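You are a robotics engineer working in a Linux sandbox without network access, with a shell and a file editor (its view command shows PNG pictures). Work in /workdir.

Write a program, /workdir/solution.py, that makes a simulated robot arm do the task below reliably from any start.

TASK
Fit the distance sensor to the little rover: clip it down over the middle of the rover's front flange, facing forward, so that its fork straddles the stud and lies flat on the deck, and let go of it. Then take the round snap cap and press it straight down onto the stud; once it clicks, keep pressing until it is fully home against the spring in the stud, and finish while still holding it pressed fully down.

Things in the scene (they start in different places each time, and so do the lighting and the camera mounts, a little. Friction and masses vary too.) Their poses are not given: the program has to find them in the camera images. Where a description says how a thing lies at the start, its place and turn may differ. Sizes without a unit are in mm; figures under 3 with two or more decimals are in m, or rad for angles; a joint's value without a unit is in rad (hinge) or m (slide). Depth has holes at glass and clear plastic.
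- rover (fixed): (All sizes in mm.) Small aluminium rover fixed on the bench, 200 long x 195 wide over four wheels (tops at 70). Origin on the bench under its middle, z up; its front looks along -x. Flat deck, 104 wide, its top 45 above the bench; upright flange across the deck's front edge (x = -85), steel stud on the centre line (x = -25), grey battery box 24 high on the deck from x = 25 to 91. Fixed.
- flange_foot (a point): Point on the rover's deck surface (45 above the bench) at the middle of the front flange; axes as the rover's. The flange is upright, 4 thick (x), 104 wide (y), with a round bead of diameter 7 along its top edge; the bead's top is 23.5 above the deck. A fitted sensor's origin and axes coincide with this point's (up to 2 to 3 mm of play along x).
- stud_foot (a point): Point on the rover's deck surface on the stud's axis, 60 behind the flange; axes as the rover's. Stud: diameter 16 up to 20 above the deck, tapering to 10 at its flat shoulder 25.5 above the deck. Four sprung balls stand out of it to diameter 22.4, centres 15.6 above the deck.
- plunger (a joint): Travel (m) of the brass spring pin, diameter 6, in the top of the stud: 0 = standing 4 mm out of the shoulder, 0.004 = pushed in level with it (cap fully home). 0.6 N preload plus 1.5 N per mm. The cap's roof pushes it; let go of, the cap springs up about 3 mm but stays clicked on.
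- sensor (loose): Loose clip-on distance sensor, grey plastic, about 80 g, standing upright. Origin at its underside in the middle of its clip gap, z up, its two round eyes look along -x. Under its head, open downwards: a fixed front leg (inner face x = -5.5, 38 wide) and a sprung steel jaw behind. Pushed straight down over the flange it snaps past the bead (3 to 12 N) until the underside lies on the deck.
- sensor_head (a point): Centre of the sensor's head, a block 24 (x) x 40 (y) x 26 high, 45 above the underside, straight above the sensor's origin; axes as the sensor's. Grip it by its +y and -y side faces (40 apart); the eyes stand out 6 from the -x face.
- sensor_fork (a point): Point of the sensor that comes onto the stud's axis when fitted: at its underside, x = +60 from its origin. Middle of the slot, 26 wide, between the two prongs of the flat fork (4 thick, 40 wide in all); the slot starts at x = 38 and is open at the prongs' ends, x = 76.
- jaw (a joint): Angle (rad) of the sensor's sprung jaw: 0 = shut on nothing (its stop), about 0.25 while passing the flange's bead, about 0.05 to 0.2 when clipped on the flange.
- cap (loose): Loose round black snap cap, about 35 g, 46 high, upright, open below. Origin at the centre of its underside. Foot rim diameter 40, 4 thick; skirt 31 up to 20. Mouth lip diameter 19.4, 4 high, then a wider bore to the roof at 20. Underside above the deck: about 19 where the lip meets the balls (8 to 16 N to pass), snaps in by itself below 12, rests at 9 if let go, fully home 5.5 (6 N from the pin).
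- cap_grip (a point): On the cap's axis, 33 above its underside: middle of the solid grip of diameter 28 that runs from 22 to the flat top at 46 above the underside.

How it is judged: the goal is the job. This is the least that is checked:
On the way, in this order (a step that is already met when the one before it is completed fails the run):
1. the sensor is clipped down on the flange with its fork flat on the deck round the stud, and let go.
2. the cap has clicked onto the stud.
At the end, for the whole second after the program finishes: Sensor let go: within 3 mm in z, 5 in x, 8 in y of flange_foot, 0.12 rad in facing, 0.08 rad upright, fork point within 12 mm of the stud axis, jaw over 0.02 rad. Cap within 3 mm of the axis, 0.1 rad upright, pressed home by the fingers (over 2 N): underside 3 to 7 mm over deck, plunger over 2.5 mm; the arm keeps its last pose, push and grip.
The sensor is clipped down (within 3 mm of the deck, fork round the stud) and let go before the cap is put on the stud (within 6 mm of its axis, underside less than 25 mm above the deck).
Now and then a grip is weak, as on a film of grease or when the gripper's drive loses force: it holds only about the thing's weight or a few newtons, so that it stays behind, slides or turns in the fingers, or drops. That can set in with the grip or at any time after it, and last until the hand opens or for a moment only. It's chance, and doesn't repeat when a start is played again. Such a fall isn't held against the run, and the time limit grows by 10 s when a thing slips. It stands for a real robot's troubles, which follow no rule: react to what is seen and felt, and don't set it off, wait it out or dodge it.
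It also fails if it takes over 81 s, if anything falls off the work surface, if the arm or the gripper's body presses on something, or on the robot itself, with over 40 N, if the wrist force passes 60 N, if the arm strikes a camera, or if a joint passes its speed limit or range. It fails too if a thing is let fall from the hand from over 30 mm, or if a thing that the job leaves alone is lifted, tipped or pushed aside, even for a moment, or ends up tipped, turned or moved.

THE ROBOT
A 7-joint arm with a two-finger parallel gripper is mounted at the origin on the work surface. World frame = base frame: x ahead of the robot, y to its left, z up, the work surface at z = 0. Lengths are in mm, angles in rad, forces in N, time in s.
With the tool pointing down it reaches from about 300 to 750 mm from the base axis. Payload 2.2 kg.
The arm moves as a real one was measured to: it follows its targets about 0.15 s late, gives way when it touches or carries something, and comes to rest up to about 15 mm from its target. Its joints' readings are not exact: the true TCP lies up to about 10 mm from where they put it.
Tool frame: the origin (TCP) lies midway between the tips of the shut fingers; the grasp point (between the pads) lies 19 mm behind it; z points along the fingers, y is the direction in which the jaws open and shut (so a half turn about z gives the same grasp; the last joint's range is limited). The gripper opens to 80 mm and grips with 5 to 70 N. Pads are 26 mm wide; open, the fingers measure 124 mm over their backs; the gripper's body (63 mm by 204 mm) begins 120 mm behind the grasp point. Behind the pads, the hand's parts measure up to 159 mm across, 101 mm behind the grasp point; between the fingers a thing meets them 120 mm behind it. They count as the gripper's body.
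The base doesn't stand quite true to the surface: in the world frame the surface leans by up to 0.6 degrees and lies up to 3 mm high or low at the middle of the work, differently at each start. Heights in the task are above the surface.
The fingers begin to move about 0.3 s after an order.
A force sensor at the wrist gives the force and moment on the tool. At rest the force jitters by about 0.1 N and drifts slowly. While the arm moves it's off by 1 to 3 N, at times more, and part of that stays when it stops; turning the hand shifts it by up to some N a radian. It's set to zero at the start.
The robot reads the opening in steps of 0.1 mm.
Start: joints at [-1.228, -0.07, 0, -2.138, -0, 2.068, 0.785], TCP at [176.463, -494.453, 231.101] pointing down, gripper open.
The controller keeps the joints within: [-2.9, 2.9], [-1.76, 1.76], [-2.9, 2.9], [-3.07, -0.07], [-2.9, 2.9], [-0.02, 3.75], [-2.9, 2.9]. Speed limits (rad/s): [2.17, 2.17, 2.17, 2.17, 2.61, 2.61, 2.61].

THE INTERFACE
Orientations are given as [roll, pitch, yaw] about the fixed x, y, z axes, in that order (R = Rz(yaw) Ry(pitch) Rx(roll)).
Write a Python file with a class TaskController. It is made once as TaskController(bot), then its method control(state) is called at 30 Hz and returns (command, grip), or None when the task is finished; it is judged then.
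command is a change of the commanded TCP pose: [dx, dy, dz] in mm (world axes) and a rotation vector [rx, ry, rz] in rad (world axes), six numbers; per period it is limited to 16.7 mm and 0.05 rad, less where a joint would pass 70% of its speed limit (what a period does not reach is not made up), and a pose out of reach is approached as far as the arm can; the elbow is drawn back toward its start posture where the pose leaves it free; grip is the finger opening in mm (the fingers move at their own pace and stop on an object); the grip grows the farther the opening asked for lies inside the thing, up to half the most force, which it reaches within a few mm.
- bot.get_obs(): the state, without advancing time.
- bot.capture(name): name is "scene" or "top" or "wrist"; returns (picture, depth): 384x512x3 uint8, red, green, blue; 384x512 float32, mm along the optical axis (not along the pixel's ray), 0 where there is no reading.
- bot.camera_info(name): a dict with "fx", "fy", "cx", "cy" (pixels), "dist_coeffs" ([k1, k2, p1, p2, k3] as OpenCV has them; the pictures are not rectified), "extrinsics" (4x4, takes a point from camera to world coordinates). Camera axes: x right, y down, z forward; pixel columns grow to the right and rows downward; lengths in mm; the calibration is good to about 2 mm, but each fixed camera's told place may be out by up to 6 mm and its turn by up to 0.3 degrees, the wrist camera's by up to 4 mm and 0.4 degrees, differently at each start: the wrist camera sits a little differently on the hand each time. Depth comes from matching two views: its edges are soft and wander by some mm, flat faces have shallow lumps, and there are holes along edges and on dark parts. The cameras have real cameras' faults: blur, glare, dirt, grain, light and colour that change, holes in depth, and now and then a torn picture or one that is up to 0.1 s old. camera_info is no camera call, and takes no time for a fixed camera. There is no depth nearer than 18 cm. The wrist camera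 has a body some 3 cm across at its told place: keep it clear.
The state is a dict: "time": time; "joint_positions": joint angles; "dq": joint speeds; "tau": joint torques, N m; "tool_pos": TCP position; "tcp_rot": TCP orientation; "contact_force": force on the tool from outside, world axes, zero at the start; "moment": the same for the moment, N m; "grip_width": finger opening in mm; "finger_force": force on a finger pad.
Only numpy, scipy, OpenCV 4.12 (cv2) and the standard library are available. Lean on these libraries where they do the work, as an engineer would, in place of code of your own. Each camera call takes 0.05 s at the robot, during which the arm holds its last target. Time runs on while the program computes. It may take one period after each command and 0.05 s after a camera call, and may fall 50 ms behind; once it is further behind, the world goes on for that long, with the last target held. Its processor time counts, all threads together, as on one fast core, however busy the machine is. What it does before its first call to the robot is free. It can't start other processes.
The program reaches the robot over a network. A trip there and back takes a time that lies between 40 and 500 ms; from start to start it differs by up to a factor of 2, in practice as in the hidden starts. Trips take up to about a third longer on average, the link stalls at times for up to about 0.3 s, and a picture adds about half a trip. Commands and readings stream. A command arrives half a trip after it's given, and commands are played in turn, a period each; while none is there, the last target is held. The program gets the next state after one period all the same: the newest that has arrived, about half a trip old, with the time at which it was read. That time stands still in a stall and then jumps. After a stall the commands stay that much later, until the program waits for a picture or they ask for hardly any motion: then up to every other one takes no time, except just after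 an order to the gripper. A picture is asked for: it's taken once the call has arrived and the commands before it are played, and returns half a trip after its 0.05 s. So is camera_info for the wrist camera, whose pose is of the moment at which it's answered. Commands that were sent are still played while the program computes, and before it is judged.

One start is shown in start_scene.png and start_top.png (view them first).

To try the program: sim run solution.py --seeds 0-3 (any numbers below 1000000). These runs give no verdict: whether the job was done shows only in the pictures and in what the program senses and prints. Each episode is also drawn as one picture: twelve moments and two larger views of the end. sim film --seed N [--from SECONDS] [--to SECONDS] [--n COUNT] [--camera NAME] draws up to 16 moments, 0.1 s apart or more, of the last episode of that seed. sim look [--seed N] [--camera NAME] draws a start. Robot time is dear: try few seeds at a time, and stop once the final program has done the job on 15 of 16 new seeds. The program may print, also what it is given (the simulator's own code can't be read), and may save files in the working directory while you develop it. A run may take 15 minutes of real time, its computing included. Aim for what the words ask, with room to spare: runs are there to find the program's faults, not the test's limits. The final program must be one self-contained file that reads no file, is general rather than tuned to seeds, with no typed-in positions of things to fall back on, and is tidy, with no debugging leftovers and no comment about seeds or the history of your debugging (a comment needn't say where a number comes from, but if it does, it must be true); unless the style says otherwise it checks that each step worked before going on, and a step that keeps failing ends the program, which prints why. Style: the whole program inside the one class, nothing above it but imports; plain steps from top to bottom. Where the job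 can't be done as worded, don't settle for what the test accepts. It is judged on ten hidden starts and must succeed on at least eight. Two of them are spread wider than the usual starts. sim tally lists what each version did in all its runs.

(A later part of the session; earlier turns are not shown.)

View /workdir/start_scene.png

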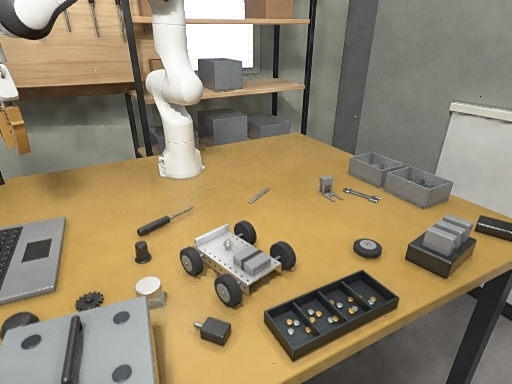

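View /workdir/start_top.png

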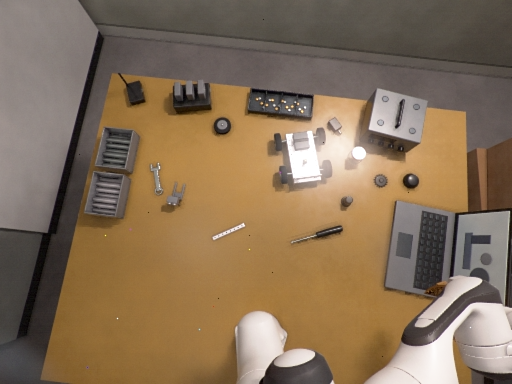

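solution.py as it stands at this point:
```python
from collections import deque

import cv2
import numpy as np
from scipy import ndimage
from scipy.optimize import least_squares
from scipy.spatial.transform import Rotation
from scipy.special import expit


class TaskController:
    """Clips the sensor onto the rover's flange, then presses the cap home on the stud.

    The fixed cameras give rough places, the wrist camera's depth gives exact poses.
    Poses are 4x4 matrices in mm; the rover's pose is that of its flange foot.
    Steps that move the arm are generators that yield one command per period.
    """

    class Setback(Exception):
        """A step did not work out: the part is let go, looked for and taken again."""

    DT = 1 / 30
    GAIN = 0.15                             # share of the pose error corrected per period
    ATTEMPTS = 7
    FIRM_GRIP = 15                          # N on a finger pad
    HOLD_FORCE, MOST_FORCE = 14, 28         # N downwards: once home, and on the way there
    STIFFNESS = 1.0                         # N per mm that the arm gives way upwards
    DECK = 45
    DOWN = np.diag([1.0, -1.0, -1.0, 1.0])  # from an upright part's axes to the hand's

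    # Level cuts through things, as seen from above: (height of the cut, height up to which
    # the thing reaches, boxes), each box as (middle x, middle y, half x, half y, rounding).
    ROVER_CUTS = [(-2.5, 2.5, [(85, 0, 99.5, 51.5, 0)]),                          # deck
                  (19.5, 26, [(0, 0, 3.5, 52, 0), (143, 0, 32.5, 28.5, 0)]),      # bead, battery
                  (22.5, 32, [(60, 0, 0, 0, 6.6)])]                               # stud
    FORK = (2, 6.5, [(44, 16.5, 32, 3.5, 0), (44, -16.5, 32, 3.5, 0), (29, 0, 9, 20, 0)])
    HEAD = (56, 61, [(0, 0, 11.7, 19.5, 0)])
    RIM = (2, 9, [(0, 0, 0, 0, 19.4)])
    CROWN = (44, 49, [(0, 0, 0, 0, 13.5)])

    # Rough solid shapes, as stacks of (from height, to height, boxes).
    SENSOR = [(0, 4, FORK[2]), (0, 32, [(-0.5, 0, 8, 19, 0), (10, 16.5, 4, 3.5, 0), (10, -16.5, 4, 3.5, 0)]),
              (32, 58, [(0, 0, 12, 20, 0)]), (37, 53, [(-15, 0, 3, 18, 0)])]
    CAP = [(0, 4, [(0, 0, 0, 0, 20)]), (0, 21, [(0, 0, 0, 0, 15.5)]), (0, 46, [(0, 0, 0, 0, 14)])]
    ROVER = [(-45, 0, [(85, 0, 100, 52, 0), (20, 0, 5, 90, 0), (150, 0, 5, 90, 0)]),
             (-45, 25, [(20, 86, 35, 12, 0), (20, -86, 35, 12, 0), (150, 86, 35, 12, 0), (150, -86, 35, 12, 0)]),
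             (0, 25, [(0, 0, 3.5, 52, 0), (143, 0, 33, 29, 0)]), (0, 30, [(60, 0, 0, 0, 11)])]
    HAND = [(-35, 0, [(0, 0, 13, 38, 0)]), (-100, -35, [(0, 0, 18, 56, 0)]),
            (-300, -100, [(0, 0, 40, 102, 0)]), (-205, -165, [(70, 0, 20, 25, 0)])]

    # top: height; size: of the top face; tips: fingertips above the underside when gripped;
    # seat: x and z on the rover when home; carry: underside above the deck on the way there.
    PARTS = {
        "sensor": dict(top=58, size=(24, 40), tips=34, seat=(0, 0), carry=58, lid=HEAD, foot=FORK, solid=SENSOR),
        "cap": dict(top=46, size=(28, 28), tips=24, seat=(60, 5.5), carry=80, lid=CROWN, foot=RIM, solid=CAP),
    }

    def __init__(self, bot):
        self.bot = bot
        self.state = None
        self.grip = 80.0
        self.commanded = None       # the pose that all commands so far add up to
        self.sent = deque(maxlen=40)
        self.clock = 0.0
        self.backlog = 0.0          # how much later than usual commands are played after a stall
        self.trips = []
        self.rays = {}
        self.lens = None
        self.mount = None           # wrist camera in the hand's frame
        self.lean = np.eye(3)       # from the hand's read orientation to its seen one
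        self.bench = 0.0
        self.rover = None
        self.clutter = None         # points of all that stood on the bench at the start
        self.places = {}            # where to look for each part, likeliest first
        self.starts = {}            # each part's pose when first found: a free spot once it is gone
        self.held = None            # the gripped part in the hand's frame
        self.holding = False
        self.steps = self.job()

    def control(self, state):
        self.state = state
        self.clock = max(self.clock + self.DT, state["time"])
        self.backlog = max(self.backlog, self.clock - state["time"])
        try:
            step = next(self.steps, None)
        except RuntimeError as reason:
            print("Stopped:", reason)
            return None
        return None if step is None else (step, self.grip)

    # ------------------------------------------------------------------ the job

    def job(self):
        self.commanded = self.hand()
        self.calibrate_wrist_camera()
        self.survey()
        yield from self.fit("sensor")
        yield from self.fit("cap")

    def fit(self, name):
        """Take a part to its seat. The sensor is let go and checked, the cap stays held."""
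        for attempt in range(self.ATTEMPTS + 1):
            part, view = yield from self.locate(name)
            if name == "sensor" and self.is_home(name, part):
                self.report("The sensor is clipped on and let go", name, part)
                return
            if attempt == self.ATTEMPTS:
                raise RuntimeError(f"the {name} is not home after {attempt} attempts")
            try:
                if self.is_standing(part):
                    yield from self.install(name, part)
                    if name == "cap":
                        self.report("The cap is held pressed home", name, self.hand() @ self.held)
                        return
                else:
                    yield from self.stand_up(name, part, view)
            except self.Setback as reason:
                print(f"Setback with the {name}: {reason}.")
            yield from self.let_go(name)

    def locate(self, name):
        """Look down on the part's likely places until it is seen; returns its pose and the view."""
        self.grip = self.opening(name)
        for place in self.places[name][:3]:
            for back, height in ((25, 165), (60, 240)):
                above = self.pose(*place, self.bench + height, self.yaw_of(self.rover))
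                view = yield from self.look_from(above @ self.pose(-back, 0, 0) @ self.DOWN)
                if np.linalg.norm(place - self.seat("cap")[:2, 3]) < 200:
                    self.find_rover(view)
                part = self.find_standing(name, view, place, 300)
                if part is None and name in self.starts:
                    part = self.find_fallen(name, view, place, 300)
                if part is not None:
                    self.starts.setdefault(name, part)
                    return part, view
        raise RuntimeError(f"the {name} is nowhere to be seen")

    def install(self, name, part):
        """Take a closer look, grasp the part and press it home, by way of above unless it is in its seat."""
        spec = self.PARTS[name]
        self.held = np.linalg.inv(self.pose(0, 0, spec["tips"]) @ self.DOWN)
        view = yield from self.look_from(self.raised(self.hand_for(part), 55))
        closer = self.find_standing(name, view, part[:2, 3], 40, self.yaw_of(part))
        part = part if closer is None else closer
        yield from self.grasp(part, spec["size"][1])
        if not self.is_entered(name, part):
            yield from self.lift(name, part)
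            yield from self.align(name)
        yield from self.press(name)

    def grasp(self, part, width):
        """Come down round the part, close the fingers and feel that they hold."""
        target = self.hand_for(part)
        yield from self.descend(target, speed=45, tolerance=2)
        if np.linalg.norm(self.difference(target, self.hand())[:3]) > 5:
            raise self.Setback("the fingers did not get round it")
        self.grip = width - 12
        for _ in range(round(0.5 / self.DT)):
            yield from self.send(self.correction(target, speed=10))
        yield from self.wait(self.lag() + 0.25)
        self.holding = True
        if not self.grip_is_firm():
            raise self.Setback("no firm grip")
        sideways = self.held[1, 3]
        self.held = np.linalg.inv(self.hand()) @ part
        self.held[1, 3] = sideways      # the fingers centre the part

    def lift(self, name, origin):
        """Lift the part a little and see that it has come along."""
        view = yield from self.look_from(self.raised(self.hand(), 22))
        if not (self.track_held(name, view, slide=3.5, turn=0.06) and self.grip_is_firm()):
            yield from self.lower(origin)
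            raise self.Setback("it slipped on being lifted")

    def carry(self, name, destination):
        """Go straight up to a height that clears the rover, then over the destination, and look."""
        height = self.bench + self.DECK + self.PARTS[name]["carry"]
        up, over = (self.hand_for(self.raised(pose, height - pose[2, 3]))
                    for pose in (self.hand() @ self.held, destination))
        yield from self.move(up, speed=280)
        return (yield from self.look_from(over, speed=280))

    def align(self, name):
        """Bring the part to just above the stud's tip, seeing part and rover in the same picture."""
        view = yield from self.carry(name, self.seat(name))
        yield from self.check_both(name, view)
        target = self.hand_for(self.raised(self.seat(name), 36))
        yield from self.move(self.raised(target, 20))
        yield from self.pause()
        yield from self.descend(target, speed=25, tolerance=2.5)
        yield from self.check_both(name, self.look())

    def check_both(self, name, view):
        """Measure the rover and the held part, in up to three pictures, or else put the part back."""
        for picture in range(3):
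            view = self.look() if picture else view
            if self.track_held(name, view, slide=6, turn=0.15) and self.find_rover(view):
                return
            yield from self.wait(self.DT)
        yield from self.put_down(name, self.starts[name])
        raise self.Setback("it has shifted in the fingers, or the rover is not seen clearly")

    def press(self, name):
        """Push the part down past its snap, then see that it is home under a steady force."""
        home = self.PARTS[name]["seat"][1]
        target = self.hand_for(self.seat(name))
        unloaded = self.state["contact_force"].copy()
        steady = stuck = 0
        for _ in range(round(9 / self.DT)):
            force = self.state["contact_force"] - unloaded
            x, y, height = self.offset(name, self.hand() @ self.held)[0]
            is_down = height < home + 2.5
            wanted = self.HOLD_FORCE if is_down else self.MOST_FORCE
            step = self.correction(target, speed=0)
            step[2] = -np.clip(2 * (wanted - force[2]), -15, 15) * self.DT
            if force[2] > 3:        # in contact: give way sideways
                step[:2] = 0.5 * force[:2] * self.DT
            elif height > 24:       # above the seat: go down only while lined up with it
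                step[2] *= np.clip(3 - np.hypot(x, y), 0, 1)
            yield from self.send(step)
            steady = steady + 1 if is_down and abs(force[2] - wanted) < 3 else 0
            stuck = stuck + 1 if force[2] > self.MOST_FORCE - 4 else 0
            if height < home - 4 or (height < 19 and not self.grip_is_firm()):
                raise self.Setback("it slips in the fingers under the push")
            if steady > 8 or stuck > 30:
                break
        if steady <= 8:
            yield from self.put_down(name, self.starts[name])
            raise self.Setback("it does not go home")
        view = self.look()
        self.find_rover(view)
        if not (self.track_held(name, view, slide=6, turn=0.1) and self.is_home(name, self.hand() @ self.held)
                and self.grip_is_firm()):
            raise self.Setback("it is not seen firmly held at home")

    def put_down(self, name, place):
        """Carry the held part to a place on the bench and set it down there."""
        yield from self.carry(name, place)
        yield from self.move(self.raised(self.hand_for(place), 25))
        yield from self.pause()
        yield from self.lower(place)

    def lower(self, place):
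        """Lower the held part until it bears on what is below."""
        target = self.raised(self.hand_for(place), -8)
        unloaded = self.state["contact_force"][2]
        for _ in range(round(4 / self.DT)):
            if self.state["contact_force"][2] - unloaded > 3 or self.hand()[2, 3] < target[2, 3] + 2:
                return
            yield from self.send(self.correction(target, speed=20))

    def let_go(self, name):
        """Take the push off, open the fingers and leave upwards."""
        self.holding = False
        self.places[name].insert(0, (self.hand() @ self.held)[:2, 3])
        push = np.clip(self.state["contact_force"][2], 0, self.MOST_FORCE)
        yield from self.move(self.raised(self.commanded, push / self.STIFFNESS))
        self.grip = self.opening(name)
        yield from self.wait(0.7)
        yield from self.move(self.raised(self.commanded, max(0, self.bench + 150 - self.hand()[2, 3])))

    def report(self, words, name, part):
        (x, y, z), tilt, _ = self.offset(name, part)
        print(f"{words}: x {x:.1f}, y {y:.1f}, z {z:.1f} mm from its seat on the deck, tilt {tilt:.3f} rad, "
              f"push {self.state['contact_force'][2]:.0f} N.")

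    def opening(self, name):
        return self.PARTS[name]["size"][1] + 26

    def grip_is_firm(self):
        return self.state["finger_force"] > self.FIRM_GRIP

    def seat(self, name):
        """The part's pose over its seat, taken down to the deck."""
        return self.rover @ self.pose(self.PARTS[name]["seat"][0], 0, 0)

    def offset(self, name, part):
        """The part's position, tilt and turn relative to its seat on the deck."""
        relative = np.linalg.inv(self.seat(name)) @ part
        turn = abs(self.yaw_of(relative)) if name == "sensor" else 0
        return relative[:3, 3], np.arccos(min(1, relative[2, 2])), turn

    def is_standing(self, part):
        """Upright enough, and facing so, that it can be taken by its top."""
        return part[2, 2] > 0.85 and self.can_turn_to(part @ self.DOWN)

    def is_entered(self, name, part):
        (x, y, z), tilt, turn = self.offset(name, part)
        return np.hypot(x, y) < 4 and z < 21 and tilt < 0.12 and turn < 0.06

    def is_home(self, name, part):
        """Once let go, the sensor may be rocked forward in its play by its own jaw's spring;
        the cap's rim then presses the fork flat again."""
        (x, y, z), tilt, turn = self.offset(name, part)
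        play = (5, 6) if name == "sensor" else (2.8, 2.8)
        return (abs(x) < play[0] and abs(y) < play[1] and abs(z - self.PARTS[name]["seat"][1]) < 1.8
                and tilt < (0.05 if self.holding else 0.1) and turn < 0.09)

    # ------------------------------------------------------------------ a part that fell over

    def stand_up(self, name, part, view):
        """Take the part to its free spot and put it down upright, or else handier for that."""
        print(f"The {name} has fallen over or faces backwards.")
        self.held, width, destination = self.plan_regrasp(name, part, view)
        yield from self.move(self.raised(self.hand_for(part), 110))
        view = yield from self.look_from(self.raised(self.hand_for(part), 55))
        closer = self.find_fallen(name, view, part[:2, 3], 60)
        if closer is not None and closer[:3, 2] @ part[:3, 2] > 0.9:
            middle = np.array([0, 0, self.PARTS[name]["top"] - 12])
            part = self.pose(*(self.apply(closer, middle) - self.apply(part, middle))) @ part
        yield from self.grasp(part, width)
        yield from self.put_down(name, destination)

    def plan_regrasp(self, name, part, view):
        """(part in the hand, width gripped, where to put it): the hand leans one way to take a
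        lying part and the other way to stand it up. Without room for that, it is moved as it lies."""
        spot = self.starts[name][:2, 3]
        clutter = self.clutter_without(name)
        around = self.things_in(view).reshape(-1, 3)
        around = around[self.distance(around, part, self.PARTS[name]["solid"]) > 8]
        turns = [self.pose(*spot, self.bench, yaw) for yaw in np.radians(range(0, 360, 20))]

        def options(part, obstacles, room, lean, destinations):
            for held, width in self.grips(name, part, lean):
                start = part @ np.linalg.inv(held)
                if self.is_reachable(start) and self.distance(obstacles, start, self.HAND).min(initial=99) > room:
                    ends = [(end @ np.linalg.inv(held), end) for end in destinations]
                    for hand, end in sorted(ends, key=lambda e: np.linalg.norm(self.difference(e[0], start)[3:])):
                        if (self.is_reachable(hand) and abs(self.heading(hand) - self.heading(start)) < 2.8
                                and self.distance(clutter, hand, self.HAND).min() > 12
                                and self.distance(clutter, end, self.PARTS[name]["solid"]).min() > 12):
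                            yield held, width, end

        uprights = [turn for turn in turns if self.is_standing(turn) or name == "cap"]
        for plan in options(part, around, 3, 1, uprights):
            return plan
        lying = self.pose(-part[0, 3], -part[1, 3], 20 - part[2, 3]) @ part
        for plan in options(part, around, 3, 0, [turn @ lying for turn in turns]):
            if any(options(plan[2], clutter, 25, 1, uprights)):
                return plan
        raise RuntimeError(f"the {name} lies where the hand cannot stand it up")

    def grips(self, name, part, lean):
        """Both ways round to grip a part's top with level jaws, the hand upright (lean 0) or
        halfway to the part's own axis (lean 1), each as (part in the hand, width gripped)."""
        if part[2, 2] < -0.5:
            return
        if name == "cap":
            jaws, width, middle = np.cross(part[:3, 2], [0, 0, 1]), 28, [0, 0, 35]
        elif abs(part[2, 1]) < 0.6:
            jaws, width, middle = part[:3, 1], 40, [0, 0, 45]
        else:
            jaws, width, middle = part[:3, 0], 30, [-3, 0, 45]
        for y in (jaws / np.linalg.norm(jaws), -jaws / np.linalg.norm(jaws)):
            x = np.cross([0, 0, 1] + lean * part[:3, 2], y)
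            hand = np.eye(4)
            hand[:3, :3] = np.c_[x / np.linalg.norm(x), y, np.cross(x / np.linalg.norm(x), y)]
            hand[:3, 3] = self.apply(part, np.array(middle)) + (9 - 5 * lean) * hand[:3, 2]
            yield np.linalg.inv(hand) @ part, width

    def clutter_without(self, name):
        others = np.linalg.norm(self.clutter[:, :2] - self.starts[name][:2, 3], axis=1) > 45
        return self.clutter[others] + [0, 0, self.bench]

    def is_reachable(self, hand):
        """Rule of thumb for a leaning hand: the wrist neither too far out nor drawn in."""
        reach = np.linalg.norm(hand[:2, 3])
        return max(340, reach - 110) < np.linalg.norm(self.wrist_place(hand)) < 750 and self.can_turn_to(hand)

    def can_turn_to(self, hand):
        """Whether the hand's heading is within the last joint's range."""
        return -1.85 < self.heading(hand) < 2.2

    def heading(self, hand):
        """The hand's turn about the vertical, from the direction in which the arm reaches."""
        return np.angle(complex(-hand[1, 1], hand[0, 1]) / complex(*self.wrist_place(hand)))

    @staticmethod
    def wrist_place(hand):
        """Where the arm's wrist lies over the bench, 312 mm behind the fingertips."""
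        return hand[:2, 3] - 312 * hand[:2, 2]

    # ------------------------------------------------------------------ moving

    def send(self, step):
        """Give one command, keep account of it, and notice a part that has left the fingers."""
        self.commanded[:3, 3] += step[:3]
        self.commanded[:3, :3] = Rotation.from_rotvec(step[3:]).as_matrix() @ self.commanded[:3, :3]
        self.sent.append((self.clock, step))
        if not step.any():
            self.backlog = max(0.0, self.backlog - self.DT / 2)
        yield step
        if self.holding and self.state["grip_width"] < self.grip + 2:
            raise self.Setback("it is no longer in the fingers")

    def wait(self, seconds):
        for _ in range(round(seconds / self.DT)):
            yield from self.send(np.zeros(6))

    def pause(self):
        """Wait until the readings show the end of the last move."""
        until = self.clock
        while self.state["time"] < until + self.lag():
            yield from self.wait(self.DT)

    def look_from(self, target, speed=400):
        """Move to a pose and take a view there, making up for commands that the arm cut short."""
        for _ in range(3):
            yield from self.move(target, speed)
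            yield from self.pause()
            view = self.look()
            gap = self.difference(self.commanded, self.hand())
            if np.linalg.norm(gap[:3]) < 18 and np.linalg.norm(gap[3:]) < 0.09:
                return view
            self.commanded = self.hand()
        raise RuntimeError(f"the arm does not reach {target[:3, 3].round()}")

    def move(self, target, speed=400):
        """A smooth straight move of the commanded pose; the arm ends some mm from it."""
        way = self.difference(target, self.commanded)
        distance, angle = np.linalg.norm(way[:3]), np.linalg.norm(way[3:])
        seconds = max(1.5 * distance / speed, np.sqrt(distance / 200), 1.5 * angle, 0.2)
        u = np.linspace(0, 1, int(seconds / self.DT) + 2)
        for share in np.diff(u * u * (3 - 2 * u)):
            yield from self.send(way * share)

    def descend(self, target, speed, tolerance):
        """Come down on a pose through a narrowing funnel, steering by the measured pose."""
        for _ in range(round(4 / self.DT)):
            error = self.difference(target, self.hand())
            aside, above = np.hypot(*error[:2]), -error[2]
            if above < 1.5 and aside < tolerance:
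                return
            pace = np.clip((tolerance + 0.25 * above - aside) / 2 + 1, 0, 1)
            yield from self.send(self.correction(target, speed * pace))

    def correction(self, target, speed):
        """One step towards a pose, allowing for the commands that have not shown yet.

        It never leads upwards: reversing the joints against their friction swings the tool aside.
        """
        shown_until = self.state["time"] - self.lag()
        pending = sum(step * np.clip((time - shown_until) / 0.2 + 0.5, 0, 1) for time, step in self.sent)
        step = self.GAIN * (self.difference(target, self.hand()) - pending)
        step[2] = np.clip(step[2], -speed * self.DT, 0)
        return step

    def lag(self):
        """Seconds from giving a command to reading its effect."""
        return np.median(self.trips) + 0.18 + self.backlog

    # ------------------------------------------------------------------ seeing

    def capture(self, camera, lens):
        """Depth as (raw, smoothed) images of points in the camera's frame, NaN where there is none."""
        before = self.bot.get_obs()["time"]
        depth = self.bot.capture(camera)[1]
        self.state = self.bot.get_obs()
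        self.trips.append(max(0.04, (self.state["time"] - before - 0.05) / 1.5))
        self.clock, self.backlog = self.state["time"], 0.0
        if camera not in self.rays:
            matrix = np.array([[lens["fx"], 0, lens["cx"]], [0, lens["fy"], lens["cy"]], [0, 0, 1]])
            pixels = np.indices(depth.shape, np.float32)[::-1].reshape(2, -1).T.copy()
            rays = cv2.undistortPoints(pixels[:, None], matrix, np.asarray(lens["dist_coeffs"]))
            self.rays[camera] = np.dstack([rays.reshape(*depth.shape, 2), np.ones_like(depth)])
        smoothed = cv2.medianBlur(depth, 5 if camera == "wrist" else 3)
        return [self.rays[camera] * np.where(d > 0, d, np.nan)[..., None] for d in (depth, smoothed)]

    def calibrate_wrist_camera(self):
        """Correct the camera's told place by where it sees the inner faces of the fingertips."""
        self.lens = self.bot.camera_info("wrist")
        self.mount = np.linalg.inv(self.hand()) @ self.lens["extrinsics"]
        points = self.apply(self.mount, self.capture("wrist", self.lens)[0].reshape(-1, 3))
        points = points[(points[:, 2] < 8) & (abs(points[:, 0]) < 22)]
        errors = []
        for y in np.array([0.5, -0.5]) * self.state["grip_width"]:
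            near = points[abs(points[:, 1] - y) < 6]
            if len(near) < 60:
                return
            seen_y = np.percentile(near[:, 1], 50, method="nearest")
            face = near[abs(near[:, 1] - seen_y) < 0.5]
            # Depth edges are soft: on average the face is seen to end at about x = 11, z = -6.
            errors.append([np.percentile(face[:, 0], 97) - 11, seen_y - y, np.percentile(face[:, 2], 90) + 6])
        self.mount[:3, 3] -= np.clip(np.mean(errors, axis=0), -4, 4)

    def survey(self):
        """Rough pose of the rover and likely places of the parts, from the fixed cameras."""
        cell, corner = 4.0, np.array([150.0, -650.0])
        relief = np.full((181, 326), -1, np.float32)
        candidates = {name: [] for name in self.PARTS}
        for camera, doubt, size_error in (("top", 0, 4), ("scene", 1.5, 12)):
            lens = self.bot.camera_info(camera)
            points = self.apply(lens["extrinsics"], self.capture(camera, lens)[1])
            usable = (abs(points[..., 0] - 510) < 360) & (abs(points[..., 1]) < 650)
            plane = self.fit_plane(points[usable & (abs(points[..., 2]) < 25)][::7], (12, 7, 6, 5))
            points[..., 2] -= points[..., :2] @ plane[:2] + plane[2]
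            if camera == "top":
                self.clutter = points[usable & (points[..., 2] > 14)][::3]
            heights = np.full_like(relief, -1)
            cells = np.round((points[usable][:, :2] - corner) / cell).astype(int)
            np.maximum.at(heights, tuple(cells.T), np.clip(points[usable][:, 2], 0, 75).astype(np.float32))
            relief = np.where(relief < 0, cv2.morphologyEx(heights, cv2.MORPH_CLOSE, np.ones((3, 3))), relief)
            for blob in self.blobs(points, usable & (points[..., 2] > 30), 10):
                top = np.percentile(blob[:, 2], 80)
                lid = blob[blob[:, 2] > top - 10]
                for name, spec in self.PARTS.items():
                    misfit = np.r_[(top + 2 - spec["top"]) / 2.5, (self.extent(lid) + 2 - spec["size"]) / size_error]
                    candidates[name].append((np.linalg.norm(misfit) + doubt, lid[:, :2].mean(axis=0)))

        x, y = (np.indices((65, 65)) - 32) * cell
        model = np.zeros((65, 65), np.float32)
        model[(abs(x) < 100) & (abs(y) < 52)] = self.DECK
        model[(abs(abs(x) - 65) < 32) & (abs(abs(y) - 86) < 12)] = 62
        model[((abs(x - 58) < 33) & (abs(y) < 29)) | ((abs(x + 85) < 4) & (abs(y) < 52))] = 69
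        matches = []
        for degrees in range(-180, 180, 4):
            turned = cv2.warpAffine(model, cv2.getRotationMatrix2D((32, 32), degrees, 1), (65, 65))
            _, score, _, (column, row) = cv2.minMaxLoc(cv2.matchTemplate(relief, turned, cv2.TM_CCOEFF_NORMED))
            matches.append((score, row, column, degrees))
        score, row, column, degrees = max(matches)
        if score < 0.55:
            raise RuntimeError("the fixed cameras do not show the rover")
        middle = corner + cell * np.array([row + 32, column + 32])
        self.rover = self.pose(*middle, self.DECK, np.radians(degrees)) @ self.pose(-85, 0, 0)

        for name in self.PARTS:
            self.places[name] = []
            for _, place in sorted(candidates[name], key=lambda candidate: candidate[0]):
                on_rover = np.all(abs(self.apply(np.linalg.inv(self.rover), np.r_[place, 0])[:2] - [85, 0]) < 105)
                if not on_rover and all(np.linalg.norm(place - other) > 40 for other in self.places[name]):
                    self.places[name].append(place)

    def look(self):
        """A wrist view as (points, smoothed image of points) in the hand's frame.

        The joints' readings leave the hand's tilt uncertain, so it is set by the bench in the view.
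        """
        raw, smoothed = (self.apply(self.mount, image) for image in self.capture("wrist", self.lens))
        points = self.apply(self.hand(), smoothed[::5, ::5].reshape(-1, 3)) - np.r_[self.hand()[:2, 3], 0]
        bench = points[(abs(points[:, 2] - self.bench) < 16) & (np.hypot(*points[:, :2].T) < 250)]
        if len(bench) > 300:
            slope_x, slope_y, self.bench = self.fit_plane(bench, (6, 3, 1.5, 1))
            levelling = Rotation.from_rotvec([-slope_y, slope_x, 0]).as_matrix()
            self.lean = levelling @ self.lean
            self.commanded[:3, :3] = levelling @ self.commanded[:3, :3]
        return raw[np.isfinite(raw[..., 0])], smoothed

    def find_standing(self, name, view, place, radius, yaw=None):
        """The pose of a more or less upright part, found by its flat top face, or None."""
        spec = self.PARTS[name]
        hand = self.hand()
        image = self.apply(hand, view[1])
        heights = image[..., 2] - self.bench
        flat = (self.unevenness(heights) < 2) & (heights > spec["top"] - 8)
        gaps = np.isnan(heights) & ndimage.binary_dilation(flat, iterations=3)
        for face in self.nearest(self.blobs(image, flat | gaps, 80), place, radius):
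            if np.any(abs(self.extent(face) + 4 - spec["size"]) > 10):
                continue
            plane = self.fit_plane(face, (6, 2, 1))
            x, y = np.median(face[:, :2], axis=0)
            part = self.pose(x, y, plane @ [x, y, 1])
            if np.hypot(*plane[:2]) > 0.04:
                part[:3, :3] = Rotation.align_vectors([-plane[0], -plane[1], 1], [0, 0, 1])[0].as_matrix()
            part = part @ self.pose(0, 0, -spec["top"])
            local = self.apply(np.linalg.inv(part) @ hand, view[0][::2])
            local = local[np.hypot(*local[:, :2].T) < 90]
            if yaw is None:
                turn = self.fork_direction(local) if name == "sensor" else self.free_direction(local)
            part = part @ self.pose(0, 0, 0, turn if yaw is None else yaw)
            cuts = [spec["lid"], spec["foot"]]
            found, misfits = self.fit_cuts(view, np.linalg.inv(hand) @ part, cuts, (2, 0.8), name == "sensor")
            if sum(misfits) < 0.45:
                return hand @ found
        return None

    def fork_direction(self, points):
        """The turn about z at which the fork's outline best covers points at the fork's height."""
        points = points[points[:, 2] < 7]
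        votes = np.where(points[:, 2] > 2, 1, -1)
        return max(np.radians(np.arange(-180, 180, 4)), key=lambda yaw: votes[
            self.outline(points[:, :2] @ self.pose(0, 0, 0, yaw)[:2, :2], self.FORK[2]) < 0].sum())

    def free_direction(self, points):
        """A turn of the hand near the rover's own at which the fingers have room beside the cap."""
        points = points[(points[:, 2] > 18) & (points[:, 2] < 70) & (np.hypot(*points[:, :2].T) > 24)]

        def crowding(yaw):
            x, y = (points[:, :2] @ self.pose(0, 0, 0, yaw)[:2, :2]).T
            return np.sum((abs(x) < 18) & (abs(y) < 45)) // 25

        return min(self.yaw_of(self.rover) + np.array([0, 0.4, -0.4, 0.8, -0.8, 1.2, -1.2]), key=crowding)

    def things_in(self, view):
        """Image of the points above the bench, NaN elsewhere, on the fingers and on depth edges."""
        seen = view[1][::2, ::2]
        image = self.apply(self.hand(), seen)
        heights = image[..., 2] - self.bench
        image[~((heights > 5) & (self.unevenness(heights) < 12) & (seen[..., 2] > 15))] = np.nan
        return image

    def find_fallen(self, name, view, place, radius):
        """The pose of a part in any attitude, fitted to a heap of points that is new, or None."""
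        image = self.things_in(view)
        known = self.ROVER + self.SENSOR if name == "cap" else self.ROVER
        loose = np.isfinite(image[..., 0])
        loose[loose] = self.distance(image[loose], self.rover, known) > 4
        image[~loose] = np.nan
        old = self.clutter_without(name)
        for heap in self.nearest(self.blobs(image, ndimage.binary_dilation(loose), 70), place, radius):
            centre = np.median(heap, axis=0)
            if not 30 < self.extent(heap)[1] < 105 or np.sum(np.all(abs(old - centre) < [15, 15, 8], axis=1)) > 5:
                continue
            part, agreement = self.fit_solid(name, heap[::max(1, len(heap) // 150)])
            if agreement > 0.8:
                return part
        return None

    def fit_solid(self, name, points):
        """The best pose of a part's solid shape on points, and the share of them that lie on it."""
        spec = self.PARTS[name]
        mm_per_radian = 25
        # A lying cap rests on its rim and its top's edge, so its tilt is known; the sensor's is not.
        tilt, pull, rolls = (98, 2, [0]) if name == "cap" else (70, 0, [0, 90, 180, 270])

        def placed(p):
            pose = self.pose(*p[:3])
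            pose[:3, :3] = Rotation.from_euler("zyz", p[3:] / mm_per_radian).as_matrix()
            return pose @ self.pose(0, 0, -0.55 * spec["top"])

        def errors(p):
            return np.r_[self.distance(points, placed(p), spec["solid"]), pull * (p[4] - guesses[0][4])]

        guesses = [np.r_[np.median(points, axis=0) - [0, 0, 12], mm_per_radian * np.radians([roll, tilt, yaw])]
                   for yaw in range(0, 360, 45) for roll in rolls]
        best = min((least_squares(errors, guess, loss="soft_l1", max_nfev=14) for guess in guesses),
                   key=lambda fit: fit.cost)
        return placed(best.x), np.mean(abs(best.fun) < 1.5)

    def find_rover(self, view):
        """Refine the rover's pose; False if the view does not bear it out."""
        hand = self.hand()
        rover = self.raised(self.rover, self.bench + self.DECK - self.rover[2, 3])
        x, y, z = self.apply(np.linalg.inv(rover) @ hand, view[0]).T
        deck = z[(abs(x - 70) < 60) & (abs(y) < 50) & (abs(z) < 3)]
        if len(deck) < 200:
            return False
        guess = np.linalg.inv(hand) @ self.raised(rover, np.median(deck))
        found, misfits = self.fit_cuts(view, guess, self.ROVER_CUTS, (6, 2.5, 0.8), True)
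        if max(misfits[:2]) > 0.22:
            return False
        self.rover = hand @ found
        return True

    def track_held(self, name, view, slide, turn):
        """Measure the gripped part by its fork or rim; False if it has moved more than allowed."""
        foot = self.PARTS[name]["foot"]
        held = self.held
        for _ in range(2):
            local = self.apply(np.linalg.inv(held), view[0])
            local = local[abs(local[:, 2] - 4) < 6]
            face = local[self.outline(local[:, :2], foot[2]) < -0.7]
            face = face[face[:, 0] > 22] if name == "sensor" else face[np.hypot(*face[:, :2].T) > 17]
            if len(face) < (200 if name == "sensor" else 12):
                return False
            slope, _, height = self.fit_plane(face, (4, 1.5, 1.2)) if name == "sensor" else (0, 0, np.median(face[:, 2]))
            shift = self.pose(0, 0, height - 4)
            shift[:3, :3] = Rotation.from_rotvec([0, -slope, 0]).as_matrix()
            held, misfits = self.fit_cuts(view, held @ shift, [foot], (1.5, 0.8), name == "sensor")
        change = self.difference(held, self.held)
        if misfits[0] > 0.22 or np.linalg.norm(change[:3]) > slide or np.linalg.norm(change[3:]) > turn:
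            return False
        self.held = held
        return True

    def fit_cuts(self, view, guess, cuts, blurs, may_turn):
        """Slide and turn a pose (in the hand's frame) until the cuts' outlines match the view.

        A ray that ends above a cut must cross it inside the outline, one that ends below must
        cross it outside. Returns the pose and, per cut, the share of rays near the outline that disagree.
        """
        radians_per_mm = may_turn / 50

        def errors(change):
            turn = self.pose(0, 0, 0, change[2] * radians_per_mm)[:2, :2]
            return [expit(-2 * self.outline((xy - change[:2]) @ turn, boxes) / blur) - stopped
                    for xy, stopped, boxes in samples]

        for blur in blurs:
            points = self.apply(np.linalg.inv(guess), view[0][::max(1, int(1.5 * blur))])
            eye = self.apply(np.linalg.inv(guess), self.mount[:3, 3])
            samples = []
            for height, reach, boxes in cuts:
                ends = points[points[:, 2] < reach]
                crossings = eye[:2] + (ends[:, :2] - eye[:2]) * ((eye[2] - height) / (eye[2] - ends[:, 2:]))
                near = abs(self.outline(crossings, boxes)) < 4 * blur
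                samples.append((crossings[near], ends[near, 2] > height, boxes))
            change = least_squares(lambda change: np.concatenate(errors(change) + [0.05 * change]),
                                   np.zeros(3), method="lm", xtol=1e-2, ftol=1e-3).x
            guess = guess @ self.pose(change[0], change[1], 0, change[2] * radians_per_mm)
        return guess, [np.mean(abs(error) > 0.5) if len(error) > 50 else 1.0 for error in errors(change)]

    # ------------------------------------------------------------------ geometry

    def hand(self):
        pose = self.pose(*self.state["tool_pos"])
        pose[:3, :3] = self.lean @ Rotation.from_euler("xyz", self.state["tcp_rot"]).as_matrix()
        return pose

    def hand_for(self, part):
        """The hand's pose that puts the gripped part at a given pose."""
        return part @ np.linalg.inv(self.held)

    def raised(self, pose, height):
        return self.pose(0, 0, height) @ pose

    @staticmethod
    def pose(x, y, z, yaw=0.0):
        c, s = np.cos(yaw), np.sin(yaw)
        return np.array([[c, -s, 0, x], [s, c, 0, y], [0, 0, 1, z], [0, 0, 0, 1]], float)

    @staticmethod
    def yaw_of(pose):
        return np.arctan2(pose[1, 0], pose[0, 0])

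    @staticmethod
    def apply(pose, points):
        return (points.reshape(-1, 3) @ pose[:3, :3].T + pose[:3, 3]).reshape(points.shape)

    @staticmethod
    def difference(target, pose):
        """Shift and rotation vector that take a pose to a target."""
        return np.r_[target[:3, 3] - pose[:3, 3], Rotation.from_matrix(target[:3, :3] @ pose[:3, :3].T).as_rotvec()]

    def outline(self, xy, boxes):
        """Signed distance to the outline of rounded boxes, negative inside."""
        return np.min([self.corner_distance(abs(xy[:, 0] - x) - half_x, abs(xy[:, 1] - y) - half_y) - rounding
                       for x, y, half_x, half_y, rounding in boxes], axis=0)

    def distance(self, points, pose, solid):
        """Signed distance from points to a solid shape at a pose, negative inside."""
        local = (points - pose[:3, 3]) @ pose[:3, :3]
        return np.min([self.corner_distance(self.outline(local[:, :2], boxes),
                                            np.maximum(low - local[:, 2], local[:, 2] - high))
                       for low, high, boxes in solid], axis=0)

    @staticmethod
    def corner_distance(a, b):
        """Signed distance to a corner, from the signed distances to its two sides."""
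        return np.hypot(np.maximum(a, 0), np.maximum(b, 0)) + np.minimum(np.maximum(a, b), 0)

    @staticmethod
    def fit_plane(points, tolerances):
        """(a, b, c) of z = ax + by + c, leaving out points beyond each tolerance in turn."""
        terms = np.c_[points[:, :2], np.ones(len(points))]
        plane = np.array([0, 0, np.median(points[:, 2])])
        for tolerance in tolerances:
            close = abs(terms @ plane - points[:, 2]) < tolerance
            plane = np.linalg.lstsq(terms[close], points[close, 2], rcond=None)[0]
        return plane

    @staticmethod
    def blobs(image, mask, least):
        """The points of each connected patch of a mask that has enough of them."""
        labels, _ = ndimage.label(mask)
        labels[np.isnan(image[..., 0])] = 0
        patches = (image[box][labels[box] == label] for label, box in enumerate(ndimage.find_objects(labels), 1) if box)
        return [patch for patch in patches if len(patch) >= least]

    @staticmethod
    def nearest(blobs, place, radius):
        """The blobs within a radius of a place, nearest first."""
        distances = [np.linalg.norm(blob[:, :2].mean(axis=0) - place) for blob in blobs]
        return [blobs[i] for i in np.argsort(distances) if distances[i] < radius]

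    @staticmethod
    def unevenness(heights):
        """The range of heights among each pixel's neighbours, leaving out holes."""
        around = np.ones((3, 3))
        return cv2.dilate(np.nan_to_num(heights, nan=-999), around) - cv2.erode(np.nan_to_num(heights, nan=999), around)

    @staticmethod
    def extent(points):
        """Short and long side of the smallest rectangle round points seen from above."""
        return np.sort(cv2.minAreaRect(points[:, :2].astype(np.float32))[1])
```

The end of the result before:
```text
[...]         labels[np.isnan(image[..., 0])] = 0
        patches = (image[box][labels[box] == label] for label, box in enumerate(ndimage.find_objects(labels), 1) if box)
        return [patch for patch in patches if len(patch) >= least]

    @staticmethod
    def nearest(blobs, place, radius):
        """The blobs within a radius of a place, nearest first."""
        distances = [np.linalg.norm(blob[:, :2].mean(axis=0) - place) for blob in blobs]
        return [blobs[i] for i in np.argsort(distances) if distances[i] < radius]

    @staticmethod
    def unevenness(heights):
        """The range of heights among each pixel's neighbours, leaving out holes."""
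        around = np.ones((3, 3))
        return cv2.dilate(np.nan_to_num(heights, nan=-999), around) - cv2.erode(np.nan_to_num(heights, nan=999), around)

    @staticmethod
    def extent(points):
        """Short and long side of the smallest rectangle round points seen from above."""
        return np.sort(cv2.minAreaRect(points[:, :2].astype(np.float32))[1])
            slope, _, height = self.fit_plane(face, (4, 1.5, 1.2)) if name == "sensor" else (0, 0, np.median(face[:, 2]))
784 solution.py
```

```bash
cd /workdir; python3 - <<'E'
s=open('solution.py').read()
def rep(a,b,n=1):
    global s
    assert s.count(a)==n,(s.count(a),a)
    s=s.replace(a,b)
rep('''            slope, _, height = self.fit_plane(face, (4, 1.5, 1.2)) if name == "sensor" else (0, 0, np.median(face[:, 2]))
''','''            slope, height = 0, np.median(face[:, 2])
            if name == "sensor":
                slope, _, height = self.fit_plane(face, (4, 1.5, 1.2))
''')
rep('''        print(f"{words}: x {x:.1f}, y {y:.1f}, z {z:.1f} mm from its seat on the deck, tilt {tilt:.3f} rad, "
              f"push {self.state['contact_force'][2]:.0f} N.")''','''        tilted = f", tilted by {tilt:.2f} rad" if tilt > 0.04 else ""
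        pushed = f", pushed with {self.state['contact_force'][2]:.0f} N" if self.holding else ""
        print(f"{words}: x {x:.1f}, y {y:.1f}, z {z:.1f} mm from its seat on the deck{tilted}{pushed}.")''')
rep('''            if yaw is None:
                turn = self.fork_direction(local) if name == "sensor" else self.free_direction(local)
            part = part @ self.pose(0, 0, 0, turn if yaw is None else yaw)
''','''            direction = self.fork_direction if name == "sensor" else self.free_direction
            part = part @ self.pose(0, 0, 0, direction(local) if yaw is None else yaw)
''')
rep('''        x, y = (np.indices((65, 65)) - 32) * cell
''','''        # The rover: a relief of its deck, wheels, battery and flange, matched at every turn.
        x, y = (np.indices((65, 65)) - 32) * cell
''')
rep('''        for name in self.PARTS:
            self.places[name] = []''','''        # The parts: things off the rover, in order of how well their height and top face fit.
        for name in self.PARTS:
            self.places[name] = []''')
open('solution.py','w').write(s)
E
sim run solution.py --seeds 100-107 | grep -v "printed:"
```

```text
seed 100: ran (53.08 s, 1.48 s of it while the program computed)
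  peaks (forces smoothed over 0.04 s; joint_speed as a share of its limit): {'wrist_N': 24.09, 'joint_speed': 0.42}
    The sensor is clipped on and let go: x 2.0, y -0.4, z -0.2 mm from its seat on the deck.
    Setback with the cap: no firm grip.
    The cap is held pressed home: x 0.5, y 0.0, z 5.5 mm from its seat on the deck, pushed with 17 N.
seed 101: ran (41.53 s, 1.34 s of it while the program computed)
  peaks (forces smoothed over 0.04 s; joint_speed as a share of its limit): {'wrist_N': 21.48, 'joint_speed': 0.29}
    The sensor is clipped on and let go: x 1.7, y 0.4, z 0.2 mm from its seat on the deck.
    The cap is held pressed home: x 0.9, y 0.2, z 5.6 mm from its seat on the deck, pushed with 15 N.
seed 102: ran (38.48 s, 1.5 s of it while the program computed)
  peaks (forces smoothed over 0.04 s; joint_speed as a share of its limit): {'wrist_N': 21.21, 'joint_speed': 0.32}
    The sensor is clipped on and let go: x 2.8, y -0.1, z 0.5 mm from its seat on the deck, tilted by 0.05 rad.
    The cap is held pressed home: x 0.4, y 0.3, z 5.6 mm from its seat on the deck, pushed with 14 N.
seed 103: ran (42.2 s, 1.52 s of it while the program computed)
  peaks (forces smoothed over 0.04 s; joint_speed as a share of its limit): {'wrist_N': 20.96, 'joint_speed': 0.56}
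    The sensor is clipped on and let go: x 3.0, y -0.3, z 0.4 mm from its seat on the deck, tilted by 0.06 rad.
    The cap is held pressed home: x 1.0, y 0.1, z 5.8 mm from its seat on the deck, pushed with 13 N.
seed 104: ran (44.43 s, 1.46 s of it while the program computed)
  peaks (forces smoothed over 0.04 s; joint_speed as a share of its limit): {'wrist_N': 20.16, 'joint_speed': 0.38}
    The sensor is clipped on and let go: x 3.2, y 0.0, z 0.5 mm from its seat on the deck, tilted by 0.07 rad.
    The cap is held pressed home: x 1.0, y -0.3, z 5.7 mm from its seat on the deck, pushed with 16 N.
seed 105: ran (41.9 s, 1.34 s of it while the program computed)
  peaks (forces smoothed over 0.04 s; joint_speed as a share of its limit): {'wrist_N': 21.48, 'joint_speed': 0.3}
    The sensor is clipped on and let go: x 3.2, y -0.1, z 0.5 mm from its seat on the deck, tilted by 0.06 rad.
    The cap is held pressed home: x 1.0, y 0.0, z 5.7 mm from its seat on the deck, pushed with 14 N.
seed 106: ran (44.18 s, 1.48 s of it while the program computed)
  peaks (forces smoothed over 0.04 s; joint_speed as a share of its limit): {'wrist_N': 22.29, 'joint_speed': 0.39}
    The sensor is clipped on and let go: x 2.3, y -0.8, z -0.2 mm from its seat on the deck.
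    The cap is held pressed home: x 1.0, y 0.1, z 5.6 mm from its seat on the deck, pushed with 17 N.
seed 107: ran (39.1 s, 1.26 s of it while the program computed)
  peaks (forces smoothed over 0.04 s; joint_speed as a share of its limit): {'wrist_N': 21.39, 'joint_speed': 0.34}
    The sensor is clipped on and let go: x 2.8, y -0.2, z 0.4 mm from its seat on the deck, tilted by 0.06 rad.
    The cap is held pressed home: x 0.9, y 0.3, z 5.8 mm from its seat on the deck, pushed with 16 N.
seed 100 drawn, picture: /workdir/pics/film_58_100.png
seed 101 drawn, picture: /workdir/pics/film_58_101.png
seed 102 drawn, picture: /workdir/pics/film_58_102.png
seed 103 drawn, picture: /workdir/pics/film_58_103.png
seed 104 drawn, picture: /workdir/pics/film_58_104.png
seed 105 drawn, picture: /workdir/pics/film_58_105.png
seed 106 drawn, picture: /workdir/pics/film_58_106.png
seed 107 drawn, picture: /workdir/pics/film_58_107.png
8 run
```

```bash
cd /workdir; sim run solution.py --seeds 108-115 | grep -vE "printed:|drawn"; python3 -c "
import cv2,glob,numpy as np
T=[]
for s in range(100,116):
    im=cv2.imread(sorted(glob.glob(f'pics/film_*_{s}.png'))[-1])[675:]
    a=np.hstack([im[150:450,170:430],cv2.resize(im[40:340,680:1160],(360,300))]).copy();cv2.putText(a,str(s),(5,20),0,.7,(255,255,255),2);T.append(cv2.resize(a,None,fx=.78,fy=.9))
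cv2.imwrite('m.png',np.vstack([np.hstack(T[i:i+4]) for i in range(0,16,4)]))"
```

View /workdir/m.png

```text
seed 108: ran (39.06 s, 1.21 s of it while the program computed)
  peaks (forces smoothed over 0.04 s; joint_speed as a share of its limit): {'wrist_N': 19.97, 'joint_speed': 0.38}
    The sensor is clipped on and let go: x 3.1, y -1.0, z 0.5 mm from its seat on the deck, tilted by 0.07 rad.
    The cap is held pressed home: x 0.5, y 0.3, z 5.7 mm from its seat on the deck, pushed with 14 N.
seed 109: ran (42.07 s, 1.37 s of it while the program computed)
  peaks (forces smoothed over 0.04 s; joint_speed as a share of its limit): {'wrist_N': 22.04, 'joint_speed': 0.39}
    The sensor is clipped on and let go: x 1.9, y 1.4, z 0.0 mm from its seat on the deck.
    The cap is held pressed home: x 1.2, y -0.1, z 5.9 mm from its seat on the deck, pushed with 16 N.
seed 110: ran (42.27 s, 1.31 s of it while the program computed)
  peaks (forces smoothed over 0.04 s; joint_speed as a share of its limit): {'wrist_N': 22.19, 'joint_speed': 0.36}
    The sensor is clipped on and let go: x 2.1, y -0.8, z -0.1 mm from its seat on the deck.
    The cap is held pressed home: x 1.1, y 0.1, z 5.7 mm from its seat on the deck, pushed with 14 N.
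seed 111: ran (42.0 s, 1.12 s of it while the program computed)
  peaks (forces smoothed over 0.04 s; joint_speed as a share of its limit): {'wrist_N': 19.57, 'joint_speed': 0.36}
    The sensor is clipped on and let go: x 3.5, y -1.2, z 0.3 mm from its seat on the deck, tilted by 0.07 rad.
    The cap is held pressed home: x 1.0, y -0.5, z 5.9 mm from its seat on the deck, pushed with 14 N.
seed 112: ran (50.72 s, 1.38 s of it while the program computed)
  peaks (forces smoothed over 0.04 s; joint_speed as a share of its limit): {'wrist_N': 21.83, 'joint_speed': 0.36}
    The sensor is clipped on and let go: x 3.5, y -0.5, z 0.6 mm from its seat on the deck, tilted by 0.07 rad.
    Setback with the cap: no firm grip.
    The cap is held pressed home: x 0.7, y 0.2, z 5.6 mm from its seat on the deck, pushed with 15 N.
seed 113: ran (44.36 s, 1.27 s of it while the program computed)
  peaks (forces smoothed over 0.04 s; joint_speed as a share of its limit): {'wrist_N': 19.44, 'joint_speed': 0.4}
    The sensor is clipped on and let go: x 1.8, y -0.9, z -0.1 mm from its seat on the deck.
    The cap is held pressed home: x 0.9, y -0.4, z 5.6 mm from its seat on the deck, pushed with 14 N.
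seed 114: ran (41.82 s, 1.15 s of it while the program computed)
  peaks (forces smoothed over 0.04 s; joint_speed as a share of its limit): {'wrist_N': 18.77, 'joint_speed': 0.35}
    The sensor is clipped on and let go: x 2.7, y 0.5, z 0.3 mm from its seat on the deck, tilted by 0.04 rad.
    The cap is held pressed home: x 1.1, y -0.6, z 5.7 mm from its seat on the deck, pushed with 13 N.
seed 115: ran (40.48 s, 1.25 s of it while the program computed)
  peaks (forces smoothed over 0.04 s; joint_speed as a share of its limit): {'wrist_N': 18.54, 'joint_speed': 0.29}
    The sensor is clipped on and let go: x 3.1, y -0.3, z 0.6 mm from its seat on the deck, tilted by 0.07 rad.
    The cap is held pressed home: x 0.5, y -0.4, z 5.6 mm from its seat on the deck, pushed with 14 N.
8 run
```

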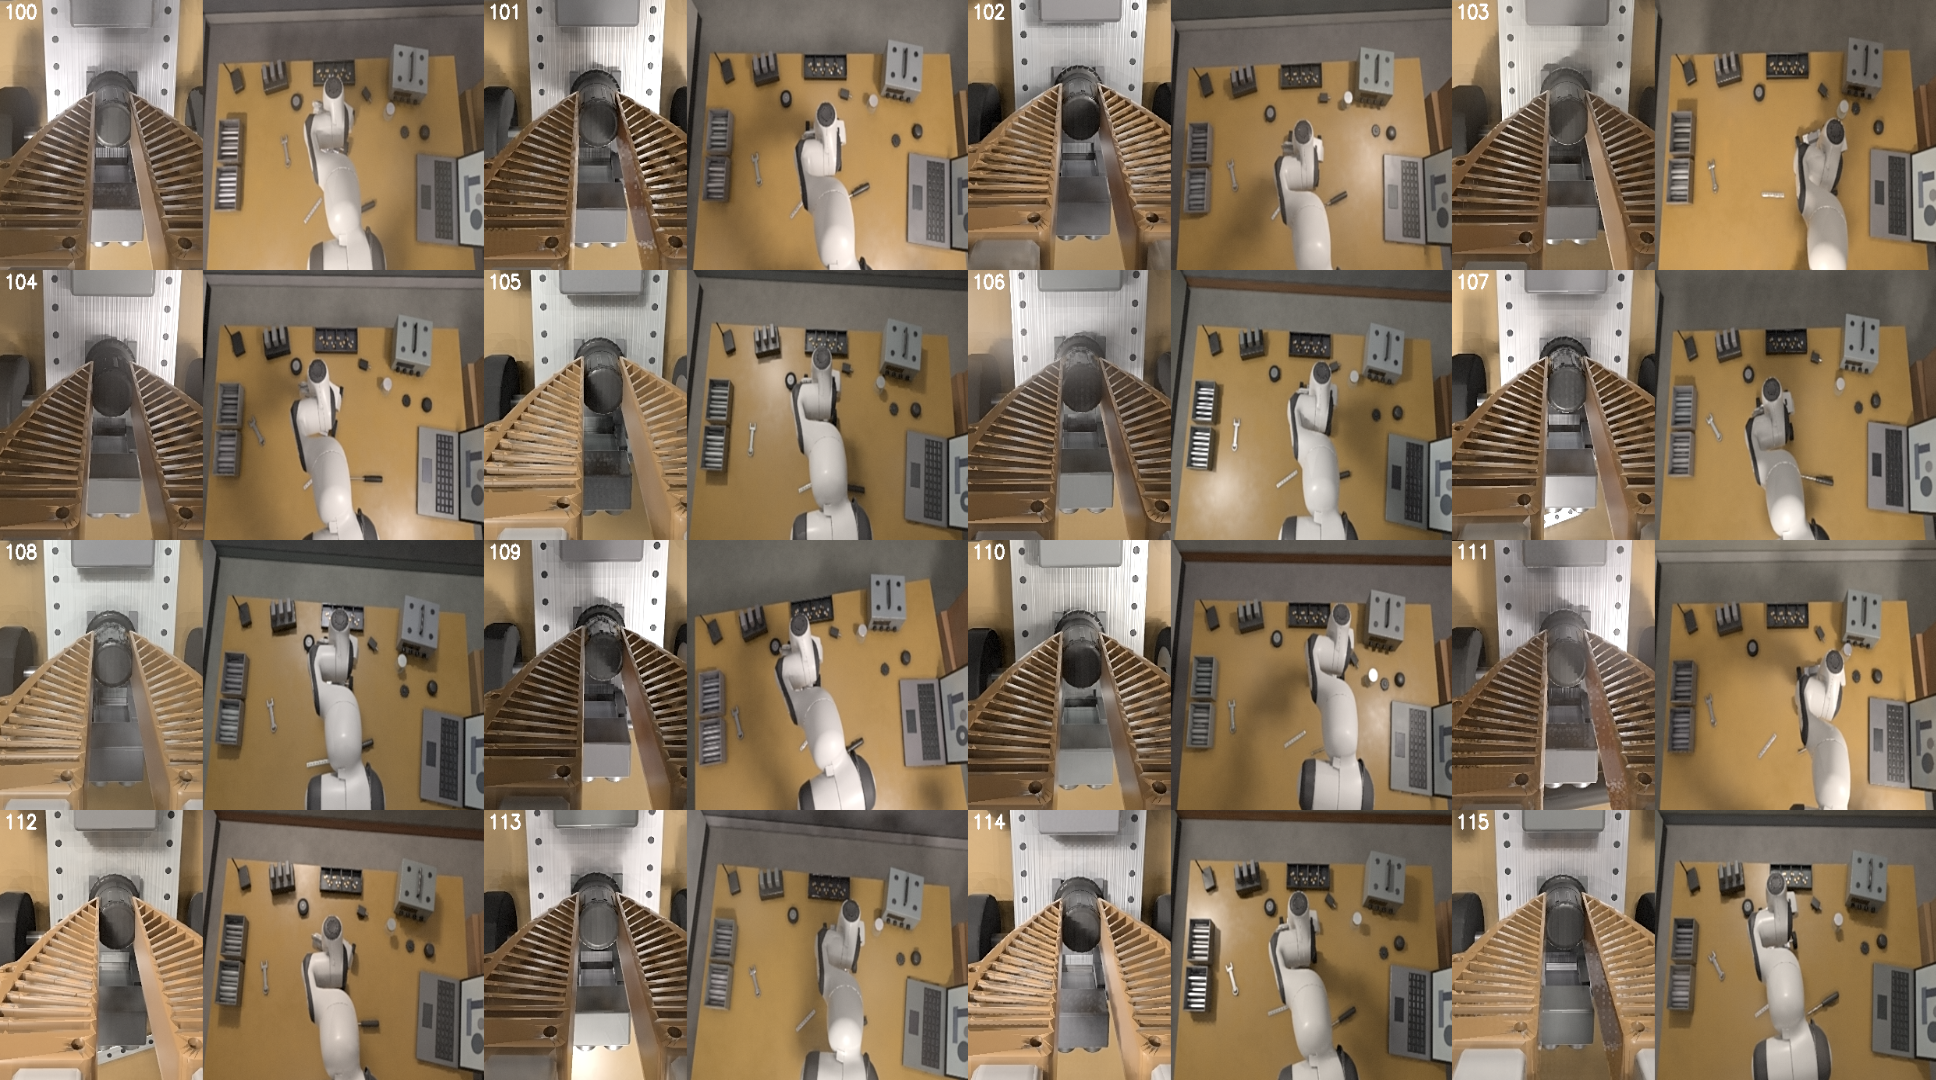

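```bash
cd /workdir; sim tally | tail -12; mkdir -p /tmp/scratch; for f in *; do case $f in solution.py|pics|start_*.png) ;; *) mv $f /tmp/scratch/;; esac; done; ls; grep -n -iE "seed|debug|open\(" solution.py
```

```text
version 17, f_24.py: 1 runs, on seeds 24; peak wrist force 6 N, highest fall 61 mm, largest shift of a thing to be left alone 0 mm
version 18, f_23.py: 1 runs, on seeds 23; peak wrist force 6 N, highest fall 72 mm, largest shift of a thing to be left alone 0 mm
version 19, f_23.py: 1 runs, on seeds 23; peak wrist force 5 N, highest fall 76 mm, largest shift of a thing to be left alone 0 mm
version 20, f_24.py: 1 runs, on seeds 24; peak wrist force 15 N, highest fall 82 mm, largest shift of a thing to be left alone 0 mm
version 21, f_23.py: 1 runs, on seeds 23; peak wrist force 5 N, highest fall 76 mm, largest shift of a thing to be left alone 0 mm
version 22, f_11.py: 1 runs, on seeds 11; peak wrist force 14 N, highest fall 20 mm, largest shift of a thing to be left alone 0 mm
version 23, f_26.py: 1 runs, on seeds 26; peak wrist force 13 N, highest fall 36 mm, largest shift of a thing to be left alone 0 mm
version 24, f_25.py: 1 runs, on seeds 25; peak wrist force 20 N, highest fall 0 mm, largest shift of a thing to be left alone 0 mm
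version 25, f_23.py: 1 runs, on seeds 23; peak wrist force 6 N, highest fall 90 mm, largest shift of a thing to be left alone 0 mm
version 26, x2.py: 1 runs, on seeds 5; peak wrist force 15 N, highest fall 0 mm, largest shift of a thing to be left alone 0 mm
version 27, x3.py: 1 runs, on seeds 3; peak wrist force 27 N, highest fall 0 mm, largest shift of a thing to be left alone 0 mm
version 28, solution.py as it stands: 16 runs, on seeds 100-115; peak wrist force 24 N, highest fall 0 mm, largest shift of a thing to be left alone 0 mm
pics
solution.py
start_scene.png
start_top.png
```

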